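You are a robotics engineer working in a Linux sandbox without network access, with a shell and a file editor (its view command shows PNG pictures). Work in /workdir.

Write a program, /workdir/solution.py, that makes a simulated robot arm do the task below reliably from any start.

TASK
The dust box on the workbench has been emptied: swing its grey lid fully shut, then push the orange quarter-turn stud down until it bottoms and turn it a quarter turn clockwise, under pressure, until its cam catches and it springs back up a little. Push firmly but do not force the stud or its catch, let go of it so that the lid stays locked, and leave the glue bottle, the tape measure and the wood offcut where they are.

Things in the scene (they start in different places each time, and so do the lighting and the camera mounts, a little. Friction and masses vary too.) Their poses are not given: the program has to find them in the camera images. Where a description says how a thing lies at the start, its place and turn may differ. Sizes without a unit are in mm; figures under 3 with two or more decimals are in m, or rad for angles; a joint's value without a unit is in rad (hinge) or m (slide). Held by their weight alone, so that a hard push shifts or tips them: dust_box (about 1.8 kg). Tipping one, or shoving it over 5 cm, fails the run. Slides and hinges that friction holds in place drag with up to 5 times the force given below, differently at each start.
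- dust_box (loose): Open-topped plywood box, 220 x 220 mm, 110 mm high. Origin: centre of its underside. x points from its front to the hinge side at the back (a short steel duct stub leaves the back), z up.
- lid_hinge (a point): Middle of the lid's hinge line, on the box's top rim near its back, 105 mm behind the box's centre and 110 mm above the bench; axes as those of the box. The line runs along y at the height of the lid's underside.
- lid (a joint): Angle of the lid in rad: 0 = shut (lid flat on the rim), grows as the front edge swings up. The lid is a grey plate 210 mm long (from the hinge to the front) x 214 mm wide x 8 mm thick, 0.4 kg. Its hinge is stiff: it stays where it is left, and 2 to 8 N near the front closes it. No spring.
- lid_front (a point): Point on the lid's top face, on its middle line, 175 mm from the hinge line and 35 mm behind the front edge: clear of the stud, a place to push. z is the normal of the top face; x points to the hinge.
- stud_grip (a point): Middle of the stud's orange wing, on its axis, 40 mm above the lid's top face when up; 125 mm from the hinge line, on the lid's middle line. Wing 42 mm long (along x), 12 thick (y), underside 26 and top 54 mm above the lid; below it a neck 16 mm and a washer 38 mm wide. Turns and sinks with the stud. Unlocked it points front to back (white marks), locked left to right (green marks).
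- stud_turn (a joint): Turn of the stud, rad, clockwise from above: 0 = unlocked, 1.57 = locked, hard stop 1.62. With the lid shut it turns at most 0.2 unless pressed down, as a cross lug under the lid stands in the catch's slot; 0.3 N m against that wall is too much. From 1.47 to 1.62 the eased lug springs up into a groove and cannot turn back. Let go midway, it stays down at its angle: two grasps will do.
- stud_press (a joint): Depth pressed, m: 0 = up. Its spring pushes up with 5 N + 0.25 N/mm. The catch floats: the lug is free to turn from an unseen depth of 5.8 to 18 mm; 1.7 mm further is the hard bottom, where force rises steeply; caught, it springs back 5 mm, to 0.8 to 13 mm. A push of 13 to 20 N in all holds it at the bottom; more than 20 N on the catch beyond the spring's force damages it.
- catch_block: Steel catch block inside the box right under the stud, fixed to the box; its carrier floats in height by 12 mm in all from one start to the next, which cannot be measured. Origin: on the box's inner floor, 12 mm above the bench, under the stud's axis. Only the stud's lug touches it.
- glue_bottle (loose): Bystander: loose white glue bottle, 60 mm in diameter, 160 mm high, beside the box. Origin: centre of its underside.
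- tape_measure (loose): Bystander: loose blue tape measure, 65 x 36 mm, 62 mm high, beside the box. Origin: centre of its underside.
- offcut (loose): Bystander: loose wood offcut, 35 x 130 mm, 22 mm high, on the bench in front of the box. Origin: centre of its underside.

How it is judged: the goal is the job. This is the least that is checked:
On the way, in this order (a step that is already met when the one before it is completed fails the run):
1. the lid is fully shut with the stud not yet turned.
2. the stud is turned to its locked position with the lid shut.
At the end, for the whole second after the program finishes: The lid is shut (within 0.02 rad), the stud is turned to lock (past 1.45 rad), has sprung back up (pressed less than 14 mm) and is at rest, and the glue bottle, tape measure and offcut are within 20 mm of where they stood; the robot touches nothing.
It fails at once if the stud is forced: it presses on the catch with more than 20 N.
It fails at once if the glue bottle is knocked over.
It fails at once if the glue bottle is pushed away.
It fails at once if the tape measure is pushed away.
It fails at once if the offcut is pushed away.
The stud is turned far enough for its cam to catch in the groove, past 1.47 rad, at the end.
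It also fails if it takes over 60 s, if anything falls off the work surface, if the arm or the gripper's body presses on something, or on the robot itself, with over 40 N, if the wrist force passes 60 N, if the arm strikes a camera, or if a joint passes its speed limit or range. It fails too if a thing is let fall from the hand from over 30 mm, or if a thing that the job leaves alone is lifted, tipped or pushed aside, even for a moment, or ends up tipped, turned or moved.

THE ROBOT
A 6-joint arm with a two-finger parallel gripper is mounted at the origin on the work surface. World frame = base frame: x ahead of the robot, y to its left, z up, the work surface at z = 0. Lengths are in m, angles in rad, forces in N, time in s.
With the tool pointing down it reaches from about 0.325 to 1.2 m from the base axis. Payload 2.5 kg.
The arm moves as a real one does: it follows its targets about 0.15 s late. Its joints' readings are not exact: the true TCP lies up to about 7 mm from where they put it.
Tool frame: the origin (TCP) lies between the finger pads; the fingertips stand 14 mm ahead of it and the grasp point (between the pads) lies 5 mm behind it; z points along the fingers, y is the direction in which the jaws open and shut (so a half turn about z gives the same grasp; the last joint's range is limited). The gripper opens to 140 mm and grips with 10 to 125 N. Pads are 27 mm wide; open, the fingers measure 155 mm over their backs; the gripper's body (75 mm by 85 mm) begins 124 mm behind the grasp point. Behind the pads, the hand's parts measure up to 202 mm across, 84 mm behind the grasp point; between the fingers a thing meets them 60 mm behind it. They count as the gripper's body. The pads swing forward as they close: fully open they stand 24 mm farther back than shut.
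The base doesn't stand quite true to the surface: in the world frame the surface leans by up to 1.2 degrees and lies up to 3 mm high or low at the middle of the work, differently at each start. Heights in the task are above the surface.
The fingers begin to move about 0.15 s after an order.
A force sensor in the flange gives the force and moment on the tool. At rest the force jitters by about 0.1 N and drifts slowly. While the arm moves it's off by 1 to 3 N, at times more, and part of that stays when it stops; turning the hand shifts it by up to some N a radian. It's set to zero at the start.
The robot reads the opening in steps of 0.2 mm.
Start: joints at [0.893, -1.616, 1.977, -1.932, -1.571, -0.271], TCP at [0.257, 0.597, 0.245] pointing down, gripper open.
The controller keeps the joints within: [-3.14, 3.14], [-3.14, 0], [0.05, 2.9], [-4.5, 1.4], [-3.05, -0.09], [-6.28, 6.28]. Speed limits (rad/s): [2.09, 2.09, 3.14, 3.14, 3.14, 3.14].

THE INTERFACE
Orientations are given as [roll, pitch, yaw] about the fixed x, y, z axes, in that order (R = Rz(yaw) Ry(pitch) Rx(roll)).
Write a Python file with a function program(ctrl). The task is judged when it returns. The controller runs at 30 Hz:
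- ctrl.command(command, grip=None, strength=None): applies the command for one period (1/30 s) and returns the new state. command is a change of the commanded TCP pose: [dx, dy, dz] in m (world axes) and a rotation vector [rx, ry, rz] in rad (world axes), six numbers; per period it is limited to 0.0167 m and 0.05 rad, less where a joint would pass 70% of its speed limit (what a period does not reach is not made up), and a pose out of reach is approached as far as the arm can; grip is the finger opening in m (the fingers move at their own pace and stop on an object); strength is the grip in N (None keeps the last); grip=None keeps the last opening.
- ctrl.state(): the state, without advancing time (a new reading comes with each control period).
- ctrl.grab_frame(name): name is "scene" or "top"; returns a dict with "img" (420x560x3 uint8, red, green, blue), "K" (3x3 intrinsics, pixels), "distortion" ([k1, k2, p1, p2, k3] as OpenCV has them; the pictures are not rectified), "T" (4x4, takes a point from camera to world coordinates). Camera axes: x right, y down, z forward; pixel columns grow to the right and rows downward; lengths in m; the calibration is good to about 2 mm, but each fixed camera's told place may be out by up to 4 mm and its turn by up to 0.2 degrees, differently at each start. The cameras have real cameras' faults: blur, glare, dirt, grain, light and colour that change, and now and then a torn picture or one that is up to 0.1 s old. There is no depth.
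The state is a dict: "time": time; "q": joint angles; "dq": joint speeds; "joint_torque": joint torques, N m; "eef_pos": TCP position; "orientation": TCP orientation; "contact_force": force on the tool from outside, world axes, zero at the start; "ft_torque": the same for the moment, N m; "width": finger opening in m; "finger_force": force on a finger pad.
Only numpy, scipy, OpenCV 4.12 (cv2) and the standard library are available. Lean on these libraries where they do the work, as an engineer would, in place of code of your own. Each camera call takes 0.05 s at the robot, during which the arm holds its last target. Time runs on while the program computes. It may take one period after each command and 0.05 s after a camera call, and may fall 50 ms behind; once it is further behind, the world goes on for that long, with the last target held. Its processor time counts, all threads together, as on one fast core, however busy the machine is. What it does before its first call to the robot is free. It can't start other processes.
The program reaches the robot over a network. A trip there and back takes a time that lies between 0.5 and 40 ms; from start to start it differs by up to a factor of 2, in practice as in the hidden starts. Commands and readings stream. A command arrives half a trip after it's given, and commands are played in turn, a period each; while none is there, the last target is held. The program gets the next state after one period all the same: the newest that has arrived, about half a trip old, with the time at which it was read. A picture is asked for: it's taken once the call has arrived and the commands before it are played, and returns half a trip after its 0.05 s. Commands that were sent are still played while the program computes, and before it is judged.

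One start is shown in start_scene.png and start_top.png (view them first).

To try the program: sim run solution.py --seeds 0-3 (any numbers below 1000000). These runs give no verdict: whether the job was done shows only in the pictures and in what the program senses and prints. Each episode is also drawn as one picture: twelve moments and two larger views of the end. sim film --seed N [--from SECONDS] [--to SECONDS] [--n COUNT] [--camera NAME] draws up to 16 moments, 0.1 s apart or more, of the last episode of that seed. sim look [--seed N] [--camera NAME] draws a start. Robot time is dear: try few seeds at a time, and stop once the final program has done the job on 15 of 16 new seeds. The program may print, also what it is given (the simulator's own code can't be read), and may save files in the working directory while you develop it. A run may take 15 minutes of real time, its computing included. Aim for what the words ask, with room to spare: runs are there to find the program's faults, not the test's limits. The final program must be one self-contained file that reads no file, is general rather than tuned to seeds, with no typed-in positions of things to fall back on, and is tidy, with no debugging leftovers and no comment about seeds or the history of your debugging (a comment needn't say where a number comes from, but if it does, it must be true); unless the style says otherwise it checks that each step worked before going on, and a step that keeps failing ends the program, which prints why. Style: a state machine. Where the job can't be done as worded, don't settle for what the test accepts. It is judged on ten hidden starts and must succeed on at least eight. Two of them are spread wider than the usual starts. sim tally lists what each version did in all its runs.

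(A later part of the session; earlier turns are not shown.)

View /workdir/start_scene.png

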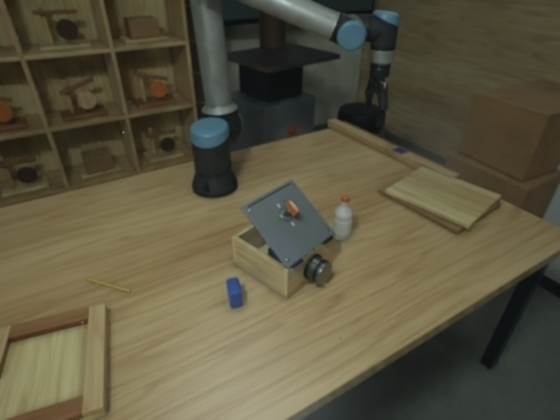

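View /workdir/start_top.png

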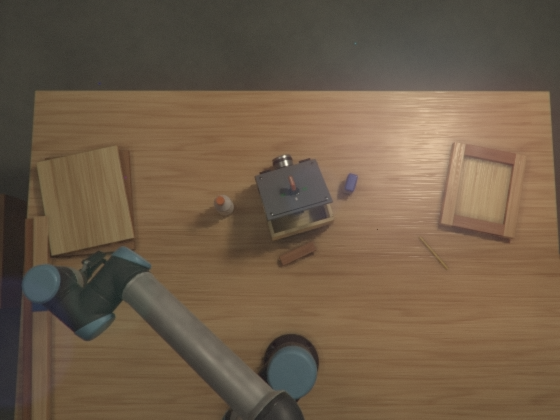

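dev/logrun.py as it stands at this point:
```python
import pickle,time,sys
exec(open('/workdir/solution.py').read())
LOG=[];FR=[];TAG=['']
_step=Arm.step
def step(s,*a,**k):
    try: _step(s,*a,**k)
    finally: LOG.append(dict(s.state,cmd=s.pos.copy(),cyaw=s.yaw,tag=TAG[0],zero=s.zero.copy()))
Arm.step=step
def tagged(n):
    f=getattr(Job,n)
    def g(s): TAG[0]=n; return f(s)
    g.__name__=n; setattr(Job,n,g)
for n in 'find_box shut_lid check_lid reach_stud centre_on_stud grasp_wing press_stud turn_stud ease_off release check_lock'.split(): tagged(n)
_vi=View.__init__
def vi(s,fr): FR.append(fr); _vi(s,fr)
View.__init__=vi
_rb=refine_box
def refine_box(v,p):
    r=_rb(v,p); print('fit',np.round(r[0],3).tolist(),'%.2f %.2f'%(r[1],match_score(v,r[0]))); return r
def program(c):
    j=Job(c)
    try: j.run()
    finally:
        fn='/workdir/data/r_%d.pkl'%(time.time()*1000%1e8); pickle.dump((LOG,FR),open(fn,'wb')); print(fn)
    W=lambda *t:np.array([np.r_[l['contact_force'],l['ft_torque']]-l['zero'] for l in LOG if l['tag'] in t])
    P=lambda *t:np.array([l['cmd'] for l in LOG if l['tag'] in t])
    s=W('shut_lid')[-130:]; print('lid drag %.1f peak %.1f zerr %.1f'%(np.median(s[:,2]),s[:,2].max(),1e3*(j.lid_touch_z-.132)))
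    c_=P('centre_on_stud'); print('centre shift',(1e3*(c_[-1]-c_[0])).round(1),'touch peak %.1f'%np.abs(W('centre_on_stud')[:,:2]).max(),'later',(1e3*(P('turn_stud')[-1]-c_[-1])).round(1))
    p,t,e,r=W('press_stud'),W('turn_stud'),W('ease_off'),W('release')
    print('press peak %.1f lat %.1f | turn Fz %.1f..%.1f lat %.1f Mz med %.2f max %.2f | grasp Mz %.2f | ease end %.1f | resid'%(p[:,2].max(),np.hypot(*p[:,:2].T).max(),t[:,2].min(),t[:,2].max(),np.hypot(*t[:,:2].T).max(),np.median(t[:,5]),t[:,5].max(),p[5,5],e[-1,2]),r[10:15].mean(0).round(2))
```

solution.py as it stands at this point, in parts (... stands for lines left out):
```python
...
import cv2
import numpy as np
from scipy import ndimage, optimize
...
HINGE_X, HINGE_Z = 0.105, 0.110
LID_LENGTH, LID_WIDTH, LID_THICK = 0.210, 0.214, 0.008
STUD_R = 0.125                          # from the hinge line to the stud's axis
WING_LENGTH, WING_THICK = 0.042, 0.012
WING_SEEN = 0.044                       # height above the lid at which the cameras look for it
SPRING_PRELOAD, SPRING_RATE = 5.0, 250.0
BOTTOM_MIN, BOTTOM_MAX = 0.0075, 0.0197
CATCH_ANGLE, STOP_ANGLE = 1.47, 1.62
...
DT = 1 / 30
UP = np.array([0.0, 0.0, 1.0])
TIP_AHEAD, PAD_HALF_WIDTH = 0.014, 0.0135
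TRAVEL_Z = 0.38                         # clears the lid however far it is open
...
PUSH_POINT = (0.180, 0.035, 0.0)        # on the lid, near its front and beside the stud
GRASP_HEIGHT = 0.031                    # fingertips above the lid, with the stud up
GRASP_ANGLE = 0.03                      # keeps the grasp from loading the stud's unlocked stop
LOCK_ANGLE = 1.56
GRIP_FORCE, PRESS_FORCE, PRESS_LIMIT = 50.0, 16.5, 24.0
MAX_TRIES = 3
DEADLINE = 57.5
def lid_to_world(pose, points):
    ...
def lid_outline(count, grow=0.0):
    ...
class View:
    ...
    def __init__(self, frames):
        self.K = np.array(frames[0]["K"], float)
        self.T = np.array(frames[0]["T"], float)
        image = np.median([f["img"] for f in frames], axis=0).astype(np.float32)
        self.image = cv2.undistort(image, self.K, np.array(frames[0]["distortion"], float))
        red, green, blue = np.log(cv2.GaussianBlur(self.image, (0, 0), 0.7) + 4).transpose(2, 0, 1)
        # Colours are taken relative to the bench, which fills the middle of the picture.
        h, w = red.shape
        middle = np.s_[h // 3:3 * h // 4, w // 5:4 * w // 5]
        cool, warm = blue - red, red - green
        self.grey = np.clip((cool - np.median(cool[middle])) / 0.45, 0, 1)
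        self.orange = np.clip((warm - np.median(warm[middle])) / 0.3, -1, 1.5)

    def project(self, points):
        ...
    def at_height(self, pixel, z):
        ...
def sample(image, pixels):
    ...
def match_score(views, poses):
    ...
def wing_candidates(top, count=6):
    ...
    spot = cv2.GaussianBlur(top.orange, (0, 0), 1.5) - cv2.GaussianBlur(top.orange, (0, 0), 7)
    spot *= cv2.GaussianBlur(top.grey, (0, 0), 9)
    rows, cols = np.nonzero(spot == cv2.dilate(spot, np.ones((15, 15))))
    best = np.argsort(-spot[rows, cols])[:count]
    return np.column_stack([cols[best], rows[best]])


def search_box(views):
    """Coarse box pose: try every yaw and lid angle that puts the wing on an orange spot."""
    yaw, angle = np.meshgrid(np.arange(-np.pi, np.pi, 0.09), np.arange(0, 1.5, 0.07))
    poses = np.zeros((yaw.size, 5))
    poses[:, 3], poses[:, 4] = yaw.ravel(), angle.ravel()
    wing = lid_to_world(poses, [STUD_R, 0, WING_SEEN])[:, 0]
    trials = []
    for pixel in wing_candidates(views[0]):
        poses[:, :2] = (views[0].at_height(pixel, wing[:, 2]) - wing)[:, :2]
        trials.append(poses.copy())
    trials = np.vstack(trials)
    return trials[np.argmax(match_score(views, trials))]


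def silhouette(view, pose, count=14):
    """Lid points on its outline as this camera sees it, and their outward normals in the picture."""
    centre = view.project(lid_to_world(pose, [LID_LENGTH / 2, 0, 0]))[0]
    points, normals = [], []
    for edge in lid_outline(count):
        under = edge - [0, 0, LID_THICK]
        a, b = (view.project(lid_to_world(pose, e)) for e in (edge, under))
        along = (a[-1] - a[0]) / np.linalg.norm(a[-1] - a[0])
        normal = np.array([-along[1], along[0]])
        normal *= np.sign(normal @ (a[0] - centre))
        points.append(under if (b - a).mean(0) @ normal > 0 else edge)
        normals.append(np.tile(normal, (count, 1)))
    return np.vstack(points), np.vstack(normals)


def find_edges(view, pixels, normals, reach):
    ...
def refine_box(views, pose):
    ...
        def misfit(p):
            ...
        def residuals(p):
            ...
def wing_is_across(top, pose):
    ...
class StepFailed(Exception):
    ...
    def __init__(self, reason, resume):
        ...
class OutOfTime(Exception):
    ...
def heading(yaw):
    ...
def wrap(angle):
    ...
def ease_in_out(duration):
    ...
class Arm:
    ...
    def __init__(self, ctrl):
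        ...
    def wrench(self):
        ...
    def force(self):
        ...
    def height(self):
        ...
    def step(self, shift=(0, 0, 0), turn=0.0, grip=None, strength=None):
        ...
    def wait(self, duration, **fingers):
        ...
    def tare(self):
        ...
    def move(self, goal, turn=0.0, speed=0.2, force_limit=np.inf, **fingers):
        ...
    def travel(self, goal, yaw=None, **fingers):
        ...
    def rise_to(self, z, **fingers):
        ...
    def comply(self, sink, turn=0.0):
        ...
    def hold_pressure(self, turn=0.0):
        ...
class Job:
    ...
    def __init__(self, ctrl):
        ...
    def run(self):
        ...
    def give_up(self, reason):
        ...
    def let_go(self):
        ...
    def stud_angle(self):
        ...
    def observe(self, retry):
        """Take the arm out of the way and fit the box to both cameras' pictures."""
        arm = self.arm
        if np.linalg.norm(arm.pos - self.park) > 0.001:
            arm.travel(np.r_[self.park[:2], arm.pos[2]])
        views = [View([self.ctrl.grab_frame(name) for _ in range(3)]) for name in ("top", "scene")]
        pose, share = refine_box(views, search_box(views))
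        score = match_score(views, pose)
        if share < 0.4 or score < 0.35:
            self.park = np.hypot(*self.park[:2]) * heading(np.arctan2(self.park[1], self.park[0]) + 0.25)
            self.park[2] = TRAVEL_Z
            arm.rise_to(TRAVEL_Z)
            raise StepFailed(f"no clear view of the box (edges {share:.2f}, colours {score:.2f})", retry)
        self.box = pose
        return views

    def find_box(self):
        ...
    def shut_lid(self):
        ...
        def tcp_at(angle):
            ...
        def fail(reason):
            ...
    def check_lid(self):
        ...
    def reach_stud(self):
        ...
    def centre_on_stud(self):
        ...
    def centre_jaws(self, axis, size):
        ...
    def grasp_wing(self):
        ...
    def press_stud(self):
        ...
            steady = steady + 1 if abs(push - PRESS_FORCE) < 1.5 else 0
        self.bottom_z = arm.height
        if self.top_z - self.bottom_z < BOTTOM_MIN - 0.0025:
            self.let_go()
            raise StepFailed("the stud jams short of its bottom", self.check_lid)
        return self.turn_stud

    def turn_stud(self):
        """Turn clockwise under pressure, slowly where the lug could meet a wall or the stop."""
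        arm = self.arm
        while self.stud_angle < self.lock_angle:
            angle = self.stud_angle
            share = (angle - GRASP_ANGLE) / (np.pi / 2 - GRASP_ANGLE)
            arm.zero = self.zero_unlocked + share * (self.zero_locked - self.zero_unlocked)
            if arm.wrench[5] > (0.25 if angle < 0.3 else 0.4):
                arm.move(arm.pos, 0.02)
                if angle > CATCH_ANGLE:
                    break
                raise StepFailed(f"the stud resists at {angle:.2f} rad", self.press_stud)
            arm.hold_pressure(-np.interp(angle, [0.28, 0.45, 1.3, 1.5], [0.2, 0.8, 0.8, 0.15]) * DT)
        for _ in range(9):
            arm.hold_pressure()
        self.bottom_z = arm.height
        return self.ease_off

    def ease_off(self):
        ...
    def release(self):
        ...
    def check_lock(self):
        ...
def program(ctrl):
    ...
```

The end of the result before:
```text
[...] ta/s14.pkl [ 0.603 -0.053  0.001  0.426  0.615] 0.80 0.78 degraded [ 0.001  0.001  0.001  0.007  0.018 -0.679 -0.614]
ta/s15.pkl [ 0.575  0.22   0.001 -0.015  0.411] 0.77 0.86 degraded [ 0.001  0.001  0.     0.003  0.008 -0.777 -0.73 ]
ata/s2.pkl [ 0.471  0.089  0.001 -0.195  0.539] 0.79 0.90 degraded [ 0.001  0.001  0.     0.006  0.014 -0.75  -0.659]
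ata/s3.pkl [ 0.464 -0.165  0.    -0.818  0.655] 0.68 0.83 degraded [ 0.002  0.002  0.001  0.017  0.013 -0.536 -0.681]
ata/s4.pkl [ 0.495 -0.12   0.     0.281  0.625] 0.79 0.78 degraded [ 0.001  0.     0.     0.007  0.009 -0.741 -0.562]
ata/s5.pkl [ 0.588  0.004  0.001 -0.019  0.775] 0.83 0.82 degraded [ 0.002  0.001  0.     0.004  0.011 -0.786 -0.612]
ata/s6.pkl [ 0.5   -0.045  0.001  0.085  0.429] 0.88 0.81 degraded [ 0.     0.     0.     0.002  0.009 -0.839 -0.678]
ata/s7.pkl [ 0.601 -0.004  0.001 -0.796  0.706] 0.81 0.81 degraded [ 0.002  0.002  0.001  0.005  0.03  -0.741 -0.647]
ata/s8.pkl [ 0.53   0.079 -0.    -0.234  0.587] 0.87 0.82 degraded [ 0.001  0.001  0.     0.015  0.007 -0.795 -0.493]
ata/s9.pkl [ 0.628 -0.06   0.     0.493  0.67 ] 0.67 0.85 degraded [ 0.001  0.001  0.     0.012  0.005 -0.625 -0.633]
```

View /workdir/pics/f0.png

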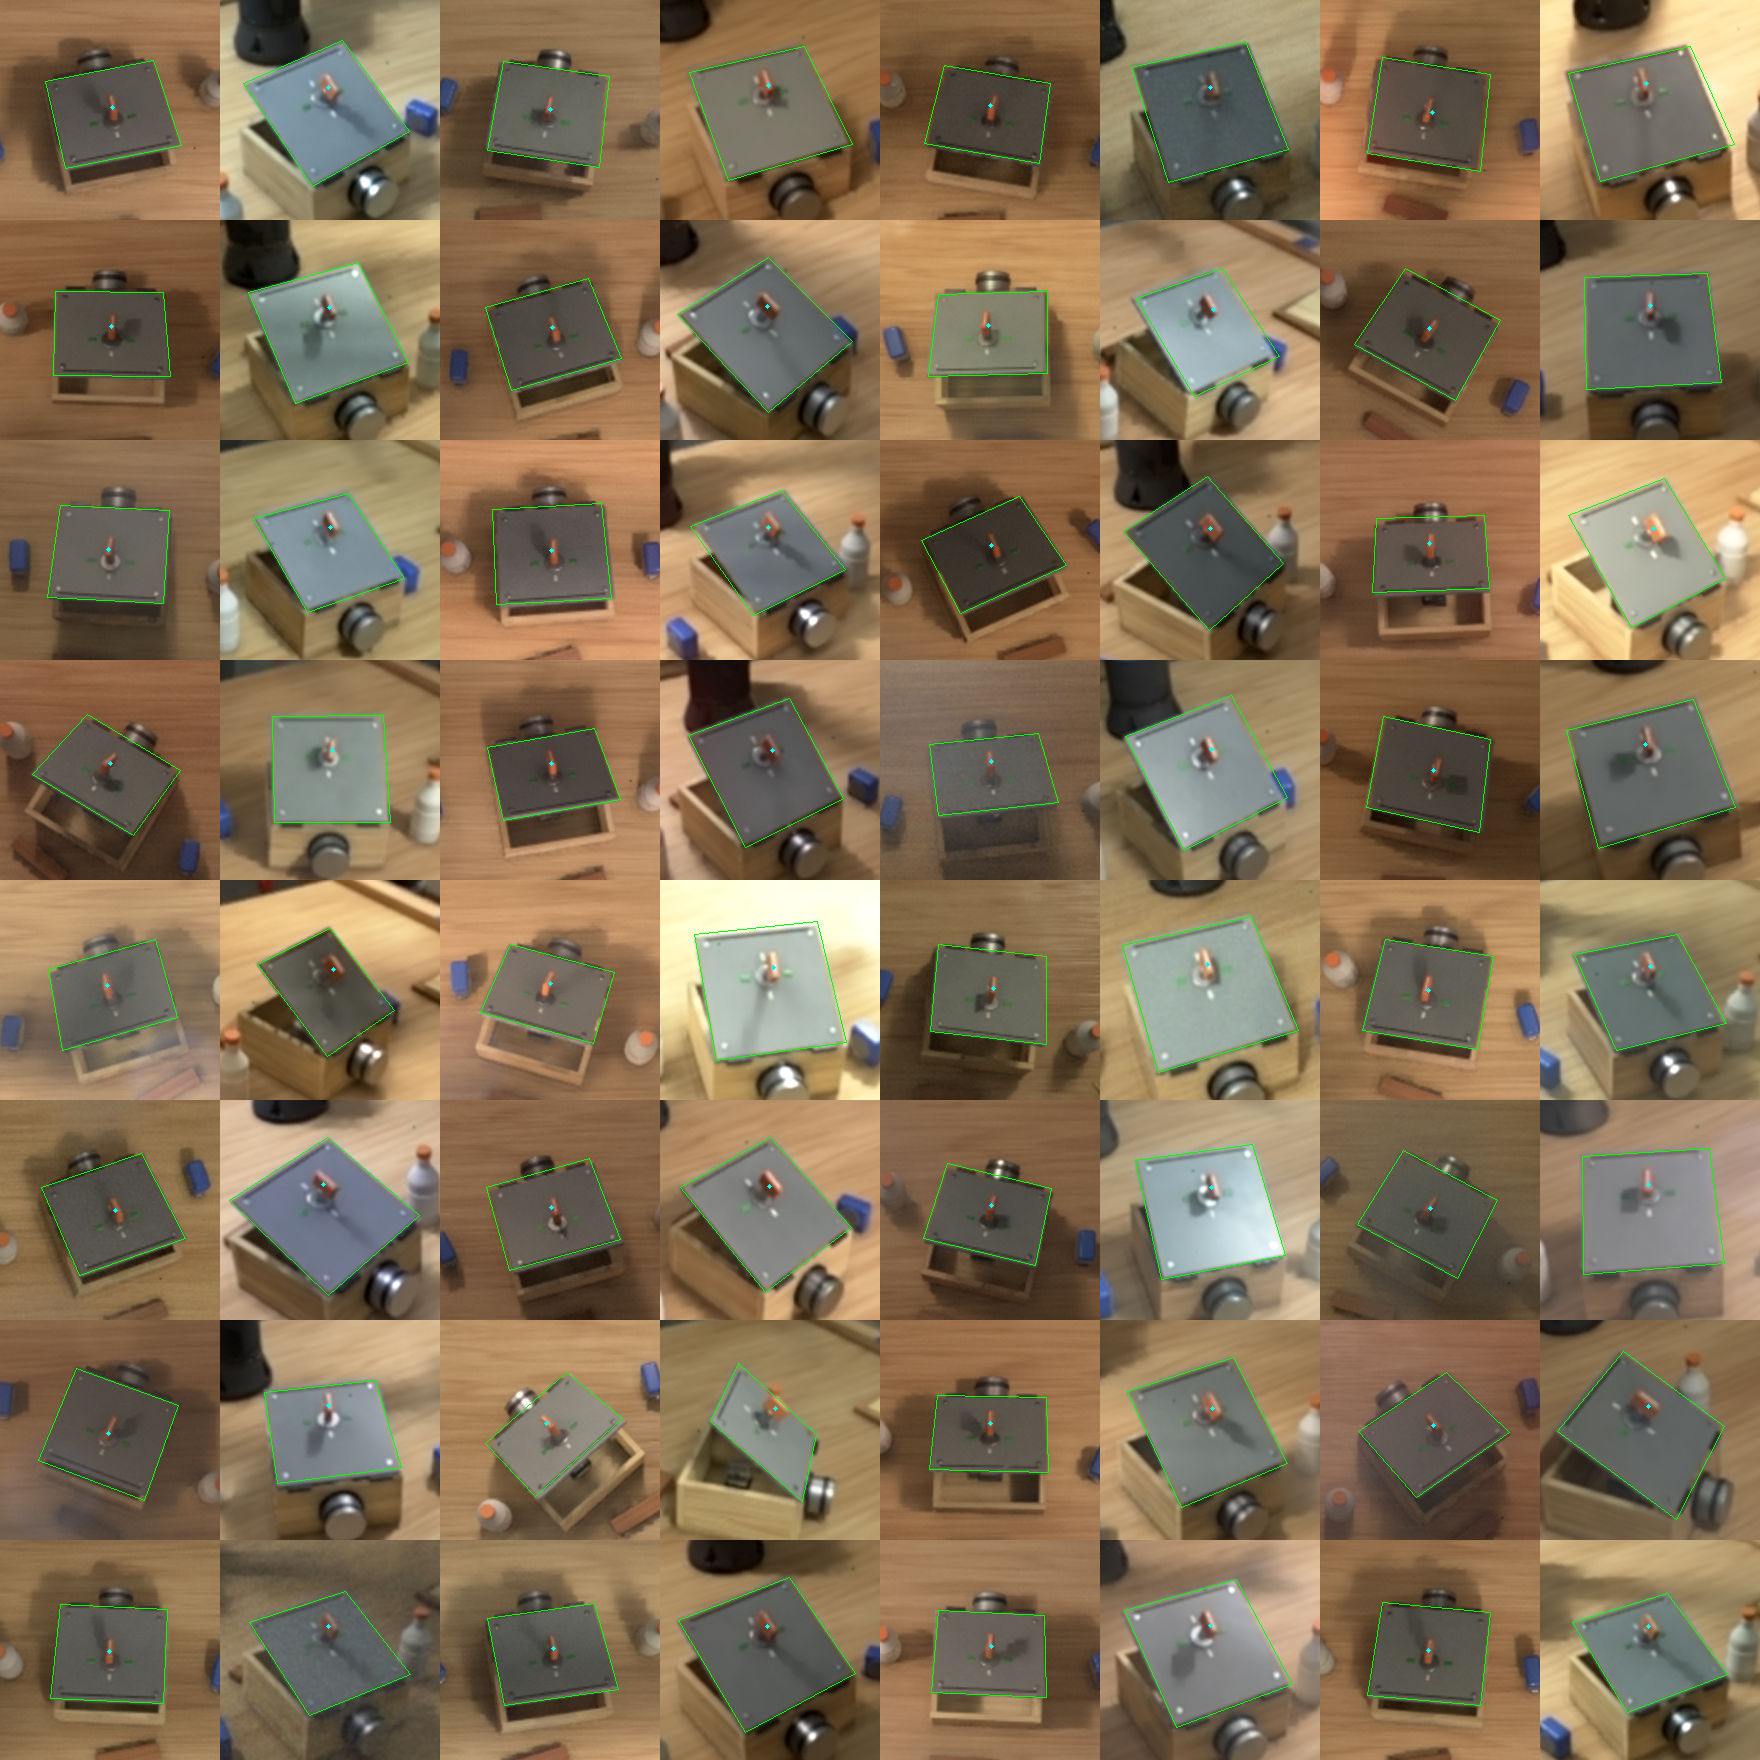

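```bash
cd /workdir; cat > dev/tv3.py <<'E'
import sys,pickle,glob; sys.path.insert(0,'.')
from solution import *
np.set_printoptions(precision=3,suppress=True,linewidth=160)
E=[]
for fn in sorted(glob.glob('data/g_*'))+sorted(glob.glob('data/s*')):
    s,fr=pickle.load(open(fn,'rb'))
    V=[View(fr[c][:3]) for c in ('top','scene')]
    p,q=refine_box(V,search_box(V)); p1,q1=refine_box(V[:1],search_box(V[:1])); E.append(np.r_[p1-p,q1,match_score(V[:1],p1)])
    c=wing_candidates(V[0]); w=V[0].project(lid_to_world(p,[STUD_R,0,WING_SEEN]))[0]; d=np.linalg.norm(c-w,axis=1)
    if d.argmin()>0 or d.min()>4: print(fn,d.argmin(),d.min())
E=np.array(E); print(E.mean(0),E.std(0),E.min(0),E.max(0),sep='\n')
for fn in glob.glob('data/r_*'):
    L,FR=pickle.load(open(fn,'rb'))
    for k in (2,4):
        V=[View(f) for f in FR[k:k+2]]; p,q=refine_box(V,search_box(V)); p1,q1=refine_box(V[:1],search_box(V[:1])); print(p1-p,q1,wing_is_across(V[0],p))
E
python3 dev/tv3.py
```

```text
data/g_1799215648435.pkl 0 4.767170415157678
data/g_1799215648610.pkl 0 4.2305860314831385
data/g_1799215648873.pkl 0 6.035741008149917
data/g_1799215648969.pkl 0 4.732374624260636
data/g_1799215662047.pkl 0 5.705552128087428
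data/g_1799215662887.pkl 0 5.825789885400902
data/g_1799215663128.pkl 0 5.693606772187018
data/g_1799215675788.pkl 0 4.10405333034351
data/g_1799215676271.pkl 0 5.9559985862620115
data/g_1799215676998.pkl 0 4.681051888576465
data/g_1799215677291.pkl 0 5.788996459588076
data/g_1799215689400.pkl 0 4.210140766192989
data/g_1799215690114.pkl 0 4.44907271075319
data/g_1799215690610.pkl 0 4.165423375402128
data/g_1799215691210.pkl 0 4.657156995564576
data/g_1799215703327.pkl 0 5.050426699404373
data/g_1799215703813.pkl 0 5.085821754508241
data/g_1799215703971.pkl 0 4.807877962913237
data/g_1799215704808.pkl 0 4.158541612382295
data/g_1799215716751.pkl 0 4.356943243407297
data/g_1799215717332.pkl 0 7.3686926967388375
data/g_1799215717610.pkl 0 5.151249436159042
data/g_1799215718124.pkl 0 4.759085410517694
data/g_1799215730946.pkl 0 5.524929559835317
data/g_1799215731521.pkl 0 4.074535043221583
data/g_1799215732390.pkl 0 4.324724650450436
data/g_1799215743351.pkl 0 4.36846444523648
data/g_1799215743680.pkl 0 4.892943594956954
data/g_1799215744461.pkl 0 4.419993621552411
data/g_1799215744562.pkl 0 5.347987074341367
data/s0.pkl 0 4.499265824871037
data/s1.pkl 0 4.137756781384498
data/s10.pkl 0 4.441637069829796
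data/s11.pkl 0 4.336888160283791
data/s12.pkl 0 5.684442550414569
data/s13.pkl 0 4.85143407739205
data/s14.pkl 0 4.627884119018922
data/s15.pkl 0 4.362016831643714
data/s2.pkl 0 5.236302342273804
data/s3.pkl 0 5.437241380641592
data/s4.pkl 0 6.857207420947468
data/s5.pkl 0 5.610649352956876
data/s6.pkl 0 5.541331369182707
data/s8.pkl 0 5.259119180665276
data/s9.pkl 0 4.278784025233993
[ 0.007 -0.001 -0.001  0.264  0.055  0.755  0.775]
[0.012 0.004 0.001 1.411 0.193 0.089 0.104]
[-0.006 -0.02  -0.003 -3.164 -0.714  0.536  0.476]
[0.037 0.006 0.001 3.18  0.456 0.875 0.911]
[-0.001  0.005  0.001 -3.13   0.441] 0.7678571428571429 False
[ 0.001  0.004  0.001  0.002 -0.017] 0.8392857142857143 True
[ 0.    -0.001 -0.002 -0.009  0.16 ] 0.8928571428571429 False
[ 0.    -0.001 -0.002 -0.009  0.143] 0.8928571428571429 True
[ 0.008 -0.001 -0.003  0.006 -0.14 ] 0.7857142857142857 False
[ 0.007 -0.001 -0.003  0.001 -0.166] 0.7857142857142857 True
```

```bash
cd /workdir; python3 - <<'E'
s=open('solution.py').read()
def rep(a,b):
    global s
    assert s.count(a)==1,a
    s=s.replace(a,b)
a=s.index('def search_box'); b=s.index('def silhouette')
s=s[:a]+'''def search_box(views, yaws):
    """Coarse box pose: put the wing on each orange spot at each yaw and lid angle, then nudge the best."""
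    yaw, angle = np.meshgrid(yaws, np.arange(0, 1.5, 0.07))
    poses = np.zeros((yaw.size, 5))
    poses[:, 3], poses[:, 4] = yaw.ravel(), angle.ravel()
    wing = lid_to_world(poses, [STUD_R, 0, WING_SEEN])[:, 0]
    trials = []
    for pixel in wing_candidates(views[0]):
        poses[:, :2] = (views[0].at_height(pixel, wing[:, 2]) - wing)[:, :2]
        trials.append(poses.copy())
    trials = np.vstack(trials)
    nudges = np.zeros((49, 1, 5))
    nudges[:, 0, :2] = 0.006 * np.mgrid[-3:4, -3:4].reshape(2, -1).T
    trials = (trials[np.argsort(-match_score(views, trials))[:100]] + nudges).reshape(-1, 5)
    return trials[np.argmax(match_score(views, trials))]


'''+s[b:]
rep('''        self.grey = np.clip((cool - np.median(cool[middle])) / 0.45, 0, 1)
''','''        wood = np.median(cool[middle])
        self.grey = np.clip((cool - wood) / np.clip(-0.75 * wood, 0.2, 0.45), 0, 1)
''')
rep('''        pose, share = refine_box(views, search_box(views))
''','''        # The shut lid is nearly square, so a known yaw is kept to.
        yaws = np.arange(-np.pi, np.pi, 0.09) if self.box is None else self.box[3] + np.linspace(-0.3, 0.3, 9)
        pose, share = refine_box(views, search_box(views, yaws))
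''')
a=s.index('    def turn_stud'); b=s.index('        for _ in range(9):')
s=s[:a]+'''    def sensor_zero(self):
        """The force sensor's zero partway through the turn; its sideways bias turns with the hand."""
        turned, span = self.stud_angle - GRASP_ANGLE, np.pi / 2 - GRASP_ANGLE
        change = self.zero_locked - self.zero_unlocked
        offset = change * turned / span
        sideways = complex(*change[:2]) * (np.exp(-1j * turned) - 1) / (np.exp(-1j * span) - 1)
        offset[:2] = sideways.real, sideways.imag
        return self.zero_unlocked + offset

    def turn_stud(self):
        """Turn clockwise under pressure, slowly where the lug could meet a wall or the stop."""
        arm = self.arm
        torques = []
        while self.stud_angle < self.lock_angle:
            angle = self.stud_angle
            arm.zero = self.sensor_zero()
            torques.append(arm.wrench[5])
            drag = np.median(torques[-15:]) if len(torques) > 20 else 0.22
            if torques[-1] > drag + 0.12:
                arm.move(arm.pos, 0.03)
                if angle > CATCH_ANGLE + 0.03:
                    break
                raise StepFailed(f"the stud resists at {angle:.2f} rad", self.press_stud)
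            arm.hold_pressure(-np.interp(angle, [0.28, 0.45, 1.3, 1.5], [0.2, 0.8, 0.8, 0.15]) * DT)
'''+s[b:]
open('solution.py','w').write(s)
E
sed -i 's/search_box(\([VD]\))/search_box(\1,np.arange(-np.pi,np.pi,.09))/g; s/range(3):/range(6):/' dev/tv2.py; python3 dev/tv2.py
```

```text
648435.pkl [ 0.488 -0.097 -0.     0.207  0.502] 0.76 0.84 degraded [ 0.001  0.     0.     0.002  0.012 -0.768 -0.739]
648610.pkl [ 0.582 -0.083  0.002 -0.178  0.374] 0.81 0.83 degraded [ 0.001  0.     0.     0.008  0.018 -0.777 -0.713]
648873.pkl [ 0.563 -0.015 -0.    -0.197  0.579] 0.75 0.85 degraded [ 0.002  0.001  0.001  0.016  0.023 -0.723 -0.777]
648969.pkl [ 0.537 -0.17   0.001 -0.18   0.292] 0.61 0.70 degraded [ 0.002  0.003  0.001  0.011  0.021 -0.527 -0.563]
662047.pkl [ 0.477 -0.095  0.001 -0.041  0.54 ] 0.78 0.82 degraded [ 0.003  0.     0.001  0.007  0.011 -0.67  -0.715]
662887.pkl [ 0.592 -0.068  0.     0.278  0.474] 0.85 0.86 degraded [ 0.001  0.001  0.001  0.011  0.022 -0.679 -0.745]
662894.pkl [0.515 0.205 0.001 0.047 0.598] 0.67 0.72 degraded [ 0.001  0.001  0.     0.005  0.009 -0.598 -0.616]
663128.pkl [ 0.592 -0.023 -0.    -0.506  0.422] 0.87 0.80 degraded [ 0.001  0.001  0.     0.006  0.009 -0.884 -0.658]
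675788.pkl [ 0.491  0.137  0.002 -0.022  0.432] 0.86 0.72 degraded [ 0.001  0.001  0.001  0.005  0.014 -0.714 -0.65 ]
676271.pkl [0.468 0.056 0.002 0.083 0.401] 0.85 0.84 degraded [ 0.002  0.001  0.001  0.005  0.021 -0.804 -0.77 ]
676998.pkl [ 0.478 -0.108  0.001  0.398  0.636] 0.76 0.89 degraded [ 0.001  0.001  0.     0.008  0.01  -0.688 -0.76 ]
677291.pkl [ 0.588  0.082 -0.001  0.032  0.61 ] 0.83 0.76 degraded [ 0.001  0.     0.     0.008  0.01  -0.75  -0.58 ]
689400.pkl [ 0.485  0.164  0.    -0.535  0.66 ] 0.87 0.74 degraded [ 0.004  0.002  0.001  0.005  0.037 -0.714 -0.597]
690114.pkl [ 0.448 -0.105  0.002  0.178  0.723] 0.88 0.92 degraded [ 0.     0.     0.     0.003  0.005 -0.786 -0.785]
690610.pkl [ 0.475 -0.095 -0.001  0.093  0.74 ] 0.70 0.60 degraded [ 0.001  0.001  0.001  0.012  0.01  -0.571 -0.544]
691210.pkl [ 0.562 -0.204  0.003 -0.196  0.371] 0.72 0.84 degraded [ 0.001  0.     0.     0.006  0.009 -0.679 -0.767]
703327.pkl [0.479 0.192 0.    0.251 0.604] 0.68 0.72 degraded [ 0.001  0.001  0.001  0.008  0.017 -0.562 -0.494]
703813.pkl [ 0.606  0.035 -0.    -0.309  0.617] 0.66 0.70 degraded [ 0.013  0.01   0.001  1.676  0.382 -0.205 -0.292]
703971.pkl [ 0.577 -0.215  0.001 -0.126  0.454] 0.83 0.81 degraded [ 0.002  0.     0.     0.004  0.027 -0.777 -0.685]
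704808.pkl [ 0.529  0.103  0.001 -0.167  0.402] 0.84 0.85 degraded [ 0.001  0.001  0.     0.003  0.007 -0.732 -0.803]
716751.pkl [ 0.577 -0.197 -0.     0.327  0.392] 0.85 0.90 degraded [ 0.     0.001  0.     0.006  0.009 -0.821 -0.772]
717332.pkl [ 0.615 -0.019 -0.     0.255  0.46 ] 0.79 0.79 degraded [ 0.001  0.     0.     0.014  0.013 -0.777 -0.724]
717610.pkl [ 0.554 -0.001 -0.    -0.265  0.581] 0.83 0.74 degraded [ 0.001  0.     0.     0.004  0.015 -0.812 -0.714]
718124.pkl [ 0.584 -0.119  0.002 -0.497  0.433] 0.76 0.68 degraded [ 0.003  0.001  0.     0.013  0.012 -0.634 -0.475]
730603.pkl [ 0.47  -0.017 -0.    -0.383  0.266] 0.91 0.68 degraded [ 0.     0.     0.     0.005  0.006 -0.804 -0.64 ]
730946.pkl [0.536 0.127 0.001 0.731 0.691] 0.71 0.75 degraded [ 0.003  0.002  0.001  0.006  0.02  -0.625 -0.649]
731521.pkl [ 0.572  0.023  0.001 -0.034  0.672] 0.85 0.87 degraded [ 0.001  0.001  0.001  0.006  0.007 -0.777 -0.773]
732390.pkl [ 0.619 -0.156  0.001  0.614  0.532] 0.60 0.59 degraded [ 0.002  0.002  0.     0.016  0.021 -0.455 -0.465]
743351.pkl [ 0.591  0.111 -0.001 -0.055  0.353] 0.78 0.82 degraded [ 0.001  0.001  0.001  0.007  0.01  -0.714 -0.757]
743680.pkl [ 0.55  -0.168  0.     0.118  0.46 ] 0.88 0.93 degraded [ 0.001  0.001  0.     0.01   0.009 -0.821 -0.762]
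744461.pkl [ 0.59  -0.042  0.001 -0.027  0.516] 0.74 0.85 degraded [ 0.001  0.001  0.     0.009  0.006 -0.714 -0.718]
744562.pkl [ 0.549  0.113 -0.001 -0.082  0.36 ] 0.87 0.84 degraded [ 0.001  0.     0.     0.006  0.014 -0.821 -0.772]
ata/s0.pkl [ 0.561  0.266 -0.002  0.962  0.508] 0.71 0.63 degraded [ 0.001  0.001  0.     0.004  0.012 -0.67  -0.569]
ata/s1.pkl [0.549 0.059 0.002 0.177 0.603] 0.73 0.58 degraded [ 0.002  0.001  0.     0.013  0.011 -0.589 -0.481]
ta/s10.pkl [ 0.558 -0.011  0.001 -0.554  0.53 ] 0.85 0.82 degraded [ 0.001  0.001  0.     0.008  0.009 -0.768 -0.699]
ta/s11.pkl [ 0.536  0.072 -0.    -0.187  0.733] 0.71 0.75 degraded [ 0.002  0.     0.001  0.007  0.013 -0.688 -0.643]
ta/s12.pkl [ 0.556  0.028  0.    -0.091  0.687] 0.73 0.74 degraded [ 0.001  0.001  0.001  0.017  0.038 -0.67  -0.599]
ta/s13.pkl [ 0.613 -0.004  0.001 -0.2    0.403] 0.78 0.78 degraded [ 0.006  0.002  0.001  0.016  0.038 -0.696 -0.659]
ta/s14.pkl [ 0.603 -0.053  0.001  0.426  0.614] 0.79 0.77 degraded [ 0.002  0.001  0.001  0.006  0.009 -0.661 -0.709]
ta/s15.pkl [ 0.575  0.22   0.001 -0.013  0.414] 0.75 0.84 degraded [ 0.001  0.     0.     0.007  0.009 -0.75  -0.763]
ata/s2.pkl [ 0.471  0.089  0.001 -0.197  0.539] 0.84 0.90 degraded [ 0.002  0.001  0.001  0.009  0.019 -0.759 -0.81 ]
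ata/s3.pkl [ 0.463 -0.165  0.    -0.812  0.662] 0.63 0.82 degraded [ 0.001  0.002  0.     0.012  0.017 -0.616 -0.65 ]
ata/s4.pkl [ 0.495 -0.121  0.     0.282  0.624] 0.78 0.78 degraded [ 0.001  0.001  0.001  0.006  0.017 -0.723 -0.624]
ata/s5.pkl [ 0.588  0.004  0.001 -0.018  0.776] 0.83 0.81 degraded [ 0.002  0.001  0.     0.006  0.021 -0.777 -0.737]
ata/s6.pkl [ 0.5   -0.045  0.001  0.086  0.429] 0.87 0.81 degraded [ 0.002  0.001  0.     0.004  0.017 -0.732 -0.68 ]
ata/s7.pkl [ 0.601 -0.004  0.001 -0.796  0.704] 0.81 0.81 degraded [ 0.002  0.002  0.001  0.003  0.027 -0.705 -0.758]
ata/s8.pkl [ 0.53   0.079 -0.    -0.232  0.582] 0.86 0.84 degraded [ 0.001  0.001  0.     0.007  0.006 -0.795 -0.667]
ata/s9.pkl [ 0.628 -0.06   0.     0.493  0.67 ] 0.65 0.85 degraded [ 0.001  0.001  0.     0.018  0.012 -0.643 -0.804]
```

```bash
cd /workdir; python3 - <<'E'
s=open('solution.py').read()
s=s.replace('''        wood = np.median(cool[middle])
        self.grey = np.clip((cool - wood) / np.clip(-0.75 * wood, 0.2, 0.45), 0, 1)
''','''        self.grey = np.clip((cool - np.median(cool[middle])) / 0.45, 0, 1)
''')
open('solution.py','w').write(s)
E
sed -i "s/np.abs(W('centre_on_stud')\[:,:2\]).max()/2*max(l['finger_force'] for l in LOG if l['tag']=='centre_on_stud')/" dev/logrun.py
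sim run dev/logrun.py --seeds 112-119
```

```text
seed 112: stopped at 42.93 s: the program stopped with an error, or used up its computing time (42.93 s, 0.23 s of it while the program computed)
  peaks (forces smoothed over 0.04 s; joint_speed as a share of its limit): {'wrist_N': 18.33, 'joint_speed': 0.44}
  printed:
    Traceback (most recent call last):
      File "/workdir/dev/logrun.py", line 28, in program
        c_=P('centre_on_stud'); print('centre shift',(1e3*(c_[-1]-c_[0])).round(1),'touch peak %.1f'%2*max(l['finger_force'] for l in LOG if l['tag']=='centre_on_stud'),'later',(1e3*(P('turn_stud')[-1]-c_[-1])).round(1))
                                                                                   ~~~~~~~~~~~~~~~~~~~^~~~~~~~~~~~~~~~~~~~~~~~~~~~~~~~~~~~~~~~~~~~~~~~~~~~~~~~~~~~~~~~~~
    TypeError: can't multiply sequence by non-int of type 'float'
    fit [0.486, 0.165, 0.0, -0.536, 0.659] 0.86 0.74
    fit [0.48, 0.168, -0.001, -0.528, -0.018] 0.85 0.70
    fit [0.48, 0.168, -0.001, -0.528, -0.018] 0.86 0.70
    Done: the lid is shut and locked.
    /workdir/data/r_16497936.pkl
    lid drag 3.4 peak 17.9 zerr -6.4
seed 113: stopped at 48.24 s: the program stopped with an error, or used up its computing time (48.24 s, 0.23 s of it while the program computed)
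  peaks (forces smoothed over 0.04 s; joint_speed as a share of its limit): {'wrist_N': 17.4, 'joint_speed': 0.44}
  printed:
    Traceback (most recent call last):
      File "/workdir/dev/logrun.py", line 28, in program
        c_=P('centre_on_stud'); print('centre shift',(1e3*(c_[-1]-c_[0])).round(1),'touch peak %.1f'%2*max(l['finger_force'] for l in LOG if l['tag']=='centre_on_stud'),'later',(1e3*(P('turn_stud')[-1]-c_[-1])).round(1))
                                                                                   ~~~~~~~~~~~~~~~~~~~^~~~~~~~~~~~~~~~~~~~~~~~~~~~~~~~~~~~~~~~~~~~~~~~~~~~~~~~~~~~~~~~~~
    TypeError: can't multiply sequence by non-int of type 'float'
    fit [0.449, -0.106, 0.002, 0.177, 0.717] 0.79 0.92
    fit [0.45, -0.105, 0.002, 0.177, 0.006] 0.79 0.85
    fit [0.451, -0.105, 0.002, 0.172, 0.003] 0.79 0.83
    Done: the lid is shut and locked.
    /workdir/data/r_16519957.pkl
    lid drag 2.8 peak 15.8 zerr 0.0
seed 114: stopped at 45.80 s: the program stopped with an error, or used up its computing time (45.8 s, 0.23 s of it while the program computed)
  peaks (forces smoothed over 0.04 s; joint_speed as a share of its limit): {'wrist_N': 17.31, 'joint_speed': 0.44}
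  printed:
    Traceback (most recent call last):
      File "/workdir/dev/logrun.py", line 28, in program
        c_=P('centre_on_stud'); print('centre shift',(1e3*(c_[-1]-c_[0])).round(1),'touch peak %.1f'%2*max(l['finger_force'] for l in LOG if l['tag']=='centre_on_stud'),'later',(1e3*(P('turn_stud')[-1]-c_[-1])).round(1))
                                                                                   ~~~~~~~~~~~~~~~~~~~^~~~~~~~~~~~~~~~~~~~~~~~~~~~~~~~~~~~~~~~~~~~~~~~~~~~~~~~~~~~~~~~~~
    TypeError: can't multiply sequence by non-int of type 'float'
    fit [0.562, -0.204, 0.003, -0.195, 0.373] 0.71 0.84
    fit [0.563, -0.205, 0.004, -0.2, -0.021] 0.70 0.81
    fit [0.563, -0.205, 0.004, -0.2, -0.022] 0.72 0.87
    Done: the lid is shut and locked.
    /workdir/data/r_16509369.pkl
    lid drag 2.8 peak 16.1 zerr -0.7
seed 115: stopped at 45.85 s: the program stopped with an error, or used up its computing time (45.85 s, 0.19 s of it while the program computed)
  peaks (forces smoothed over 0.04 s; joint_speed as a share of its limit): {'wrist_N': 18.53, 'joint_speed': 0.44}
  printed:
    Traceback (most recent call last):
      File "/workdir/dev/logrun.py", line 28, in program
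        c_=P('centre_on_stud'); print('centre shift',(1e3*(c_[-1]-c_[0])).round(1),'touch peak %.1f'%2*max(l['finger_force'] for l in LOG if l['tag']=='centre_on_stud'),'later',(1e3*(P('turn_stud')[-1]-c_[-1])).round(1))
                                                                                   ~~~~~~~~~~~~~~~~~~~^~~~~~~~~~~~~~~~~~~~~~~~~~~~~~~~~~~~~~~~~~~~~~~~~~~~~~~~~~~~~~~~~~
    TypeError: can't multiply sequence by non-int of type 'float'
    fit [0.476, -0.095, -0.001, 0.085, 0.726] 0.70 0.62
    fit [0.474, -0.094, -0.001, 0.087, 0.008] 0.79 0.64
    fit [0.474, -0.094, -0.001, 0.092, 0.011] 0.79 0.64
    Done: the lid is shut and locked.
    /workdir/data/r_16510361.pkl
    lid drag 3.3 peak 18.1 zerr -2.0
seed 116: stopped at 38.94 s: the program stopped with an error, or used up its computing time (38.94 s, 0.18 s of it while the program computed)
  peaks (forces smoothed over 0.04 s; joint_speed as a share of its limit): {'wrist_N': 19.39, 'joint_speed': 0.44}
  printed:
    Traceback (most recent call last):
      File "/workdir/dev/logrun.py", line 28, in program
        c_=P('centre_on_stud'); print('centre shift',(1e3*(c_[-1]-c_[0])).round(1),'touch peak %.1f'%2*max(l['finger_force'] for l in LOG if l['tag']=='centre_on_stud'),'later',(1e3*(P('turn_stud')[-1]-c_[-1])).round(1))
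                                                                                   ~~~~~~~~~~~~~~~~~~~^~~~~~~~~~~~~~~~~~~~~~~~~~~~~~~~~~~~~~~~~~~~~~~~~~~~~~~~~~~~~~~~~~
    TypeError: can't multiply sequence by non-int of type 'float'
    fit [0.479, 0.192, 0.0, 0.247, 0.603] 0.66 0.68
    fit [0.478, 0.193, 0.001, 0.265, -0.008] 0.76 0.62
    fit [0.478, 0.193, 0.001, 0.267, -0.007] 0.76 0.62
    Done: the lid is shut and locked.
    /workdir/data/r_16602037.pkl
    lid drag 1.3 peak 19.0 zerr 0.8
seed 117: stopped at 44.73 s: the program stopped with an error, or used up its computing time (44.73 s, 0.18 s of it while the program computed)
  peaks (forces smoothed over 0.04 s; joint_speed as a share of its limit): {'wrist_N': 17.01, 'joint_speed': 0.44}
  printed:
    Traceback (most recent call last):
      File "/workdir/dev/logrun.py", line 28, in program
        c_=P('centre_on_stud'); print('centre shift',(1e3*(c_[-1]-c_[0])).round(1),'touch peak %.1f'%2*max(l['finger_force'] for l in LOG if l['tag']=='centre_on_stud'),'later',(1e3*(P('turn_stud')[-1]-c_[-1])).round(1))
                                                                                   ~~~~~~~~~~~~~~~~~~~^~~~~~~~~~~~~~~~~~~~~~~~~~~~~~~~~~~~~~~~~~~~~~~~~~~~~~~~~~~~~~~~~~
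    TypeError: can't multiply sequence by non-int of type 'float'
    fit [0.577, -0.215, 0.001, -0.128, 0.452] 0.83 0.81
    fit [0.572, -0.213, -0.001, -0.128, -0.014] 0.84 0.77
    fit [0.572, -0.213, -0.001, -0.127, -0.017] 0.79 0.82
    Done: the lid is shut and locked.
    /workdir/data/r_16625735.pkl
    lid drag 3.1 peak 15.1 zerr -3.7
seed 118: stopped at 43.68 s: the program stopped with an error, or used up its computing time (43.68 s, 0.21 s of it while the program computed)
  peaks (forces smoothed over 0.04 s; joint_speed as a share of its limit): {'wrist_N': 17.98, 'joint_speed': 0.44}
  printed:
    Traceback (most recent call last):
      File "/workdir/dev/logrun.py", line 28, in program
        c_=P('centre_on_stud'); print('centre shift',(1e3*(c_[-1]-c_[0])).round(1),'touch peak %.1f'%2*max(l['finger_force'] for l in LOG if l['tag']=='centre_on_stud'),'later',(1e3*(P('turn_stud')[-1]-c_[-1])).round(1))
                                                                                   ~~~~~~~~~~~~~~~~~~~^~~~~~~~~~~~~~~~~~~~~~~~~~~~~~~~~~~~~~~~~~~~~~~~~~~~~~~~~~~~~~~~~~
    TypeError: can't multiply sequence by non-int of type 'float'
    fit [0.606, 0.035, -0.0, -0.307, 0.62] 0.64 0.62
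    fit [0.603, 0.04, 0.0, -0.322, -0.043] 0.85 0.64
    fit [0.603, 0.04, 0.0, -0.322, -0.042] 0.84 0.68
    Done: the lid is shut and locked.
    /workdir/data/r_16619317.pkl
    lid drag 3.1 peak 17.0 zerr -1.7
seed 119: stopped at 43.85 s: the program stopped with an error, or used up its computing time (43.85 s, 0.21 s of it while the program computed)
  peaks (forces smoothed over 0.04 s; joint_speed as a share of its limit): {'wrist_N': 17.08, 'joint_speed': 0.44}
  printed:
    Traceback (most recent call last):
      File "/workdir/dev/logrun.py", line 28, in program
        c_=P('centre_on_stud'); print('centre shift',(1e3*(c_[-1]-c_[0])).round(1),'touch peak %.1f'%2*max(l['finger_force'] for l in LOG if l['tag']=='centre_on_stud'),'later',(1e3*(P('turn_stud')[-1]-c_[-1])).round(1))
                                                                                   ~~~~~~~~~~~~~~~~~~~^~~~~~~~~~~~~~~~~~~~~~~~~~~~~~~~~~~~~~~~~~~~~~~~~~~~~~~~~~~~~~~~~~
    TypeError: can't multiply sequence by non-int of type 'float'
    fit [0.529, 0.103, 0.001, -0.172, 0.394] 0.88 0.87
    fit [0.526, 0.102, 0.001, -0.169, -0.031] 0.85 0.80
    fit [0.526, 0.102, 0.001, -0.169, -0.029] 0.86 0.77
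    Done: the lid is shut and locked.
    /workdir/data/r_16628742.pkl
    lid drag 3.1 peak 15.5 zerr -1.7
seed 112 drawn, picture: /workdir/pics/film_60_112.png
seed 113 drawn, picture: /workdir/pics/film_60_113.png
seed 114 drawn, picture: /workdir/pics/film_60_114.png
seed 115 drawn, picture: /workdir/pics/film_60_115.png
seed 116 drawn, picture: /workdir/pics/film_60_116.png
seed 117 drawn, picture: /workdir/pics/film_60_117.png
seed 118 drawn, picture: /workdir/pics/film_60_118.png
seed 119 drawn, picture: /workdir/pics/film_60_119.png
8 run
```

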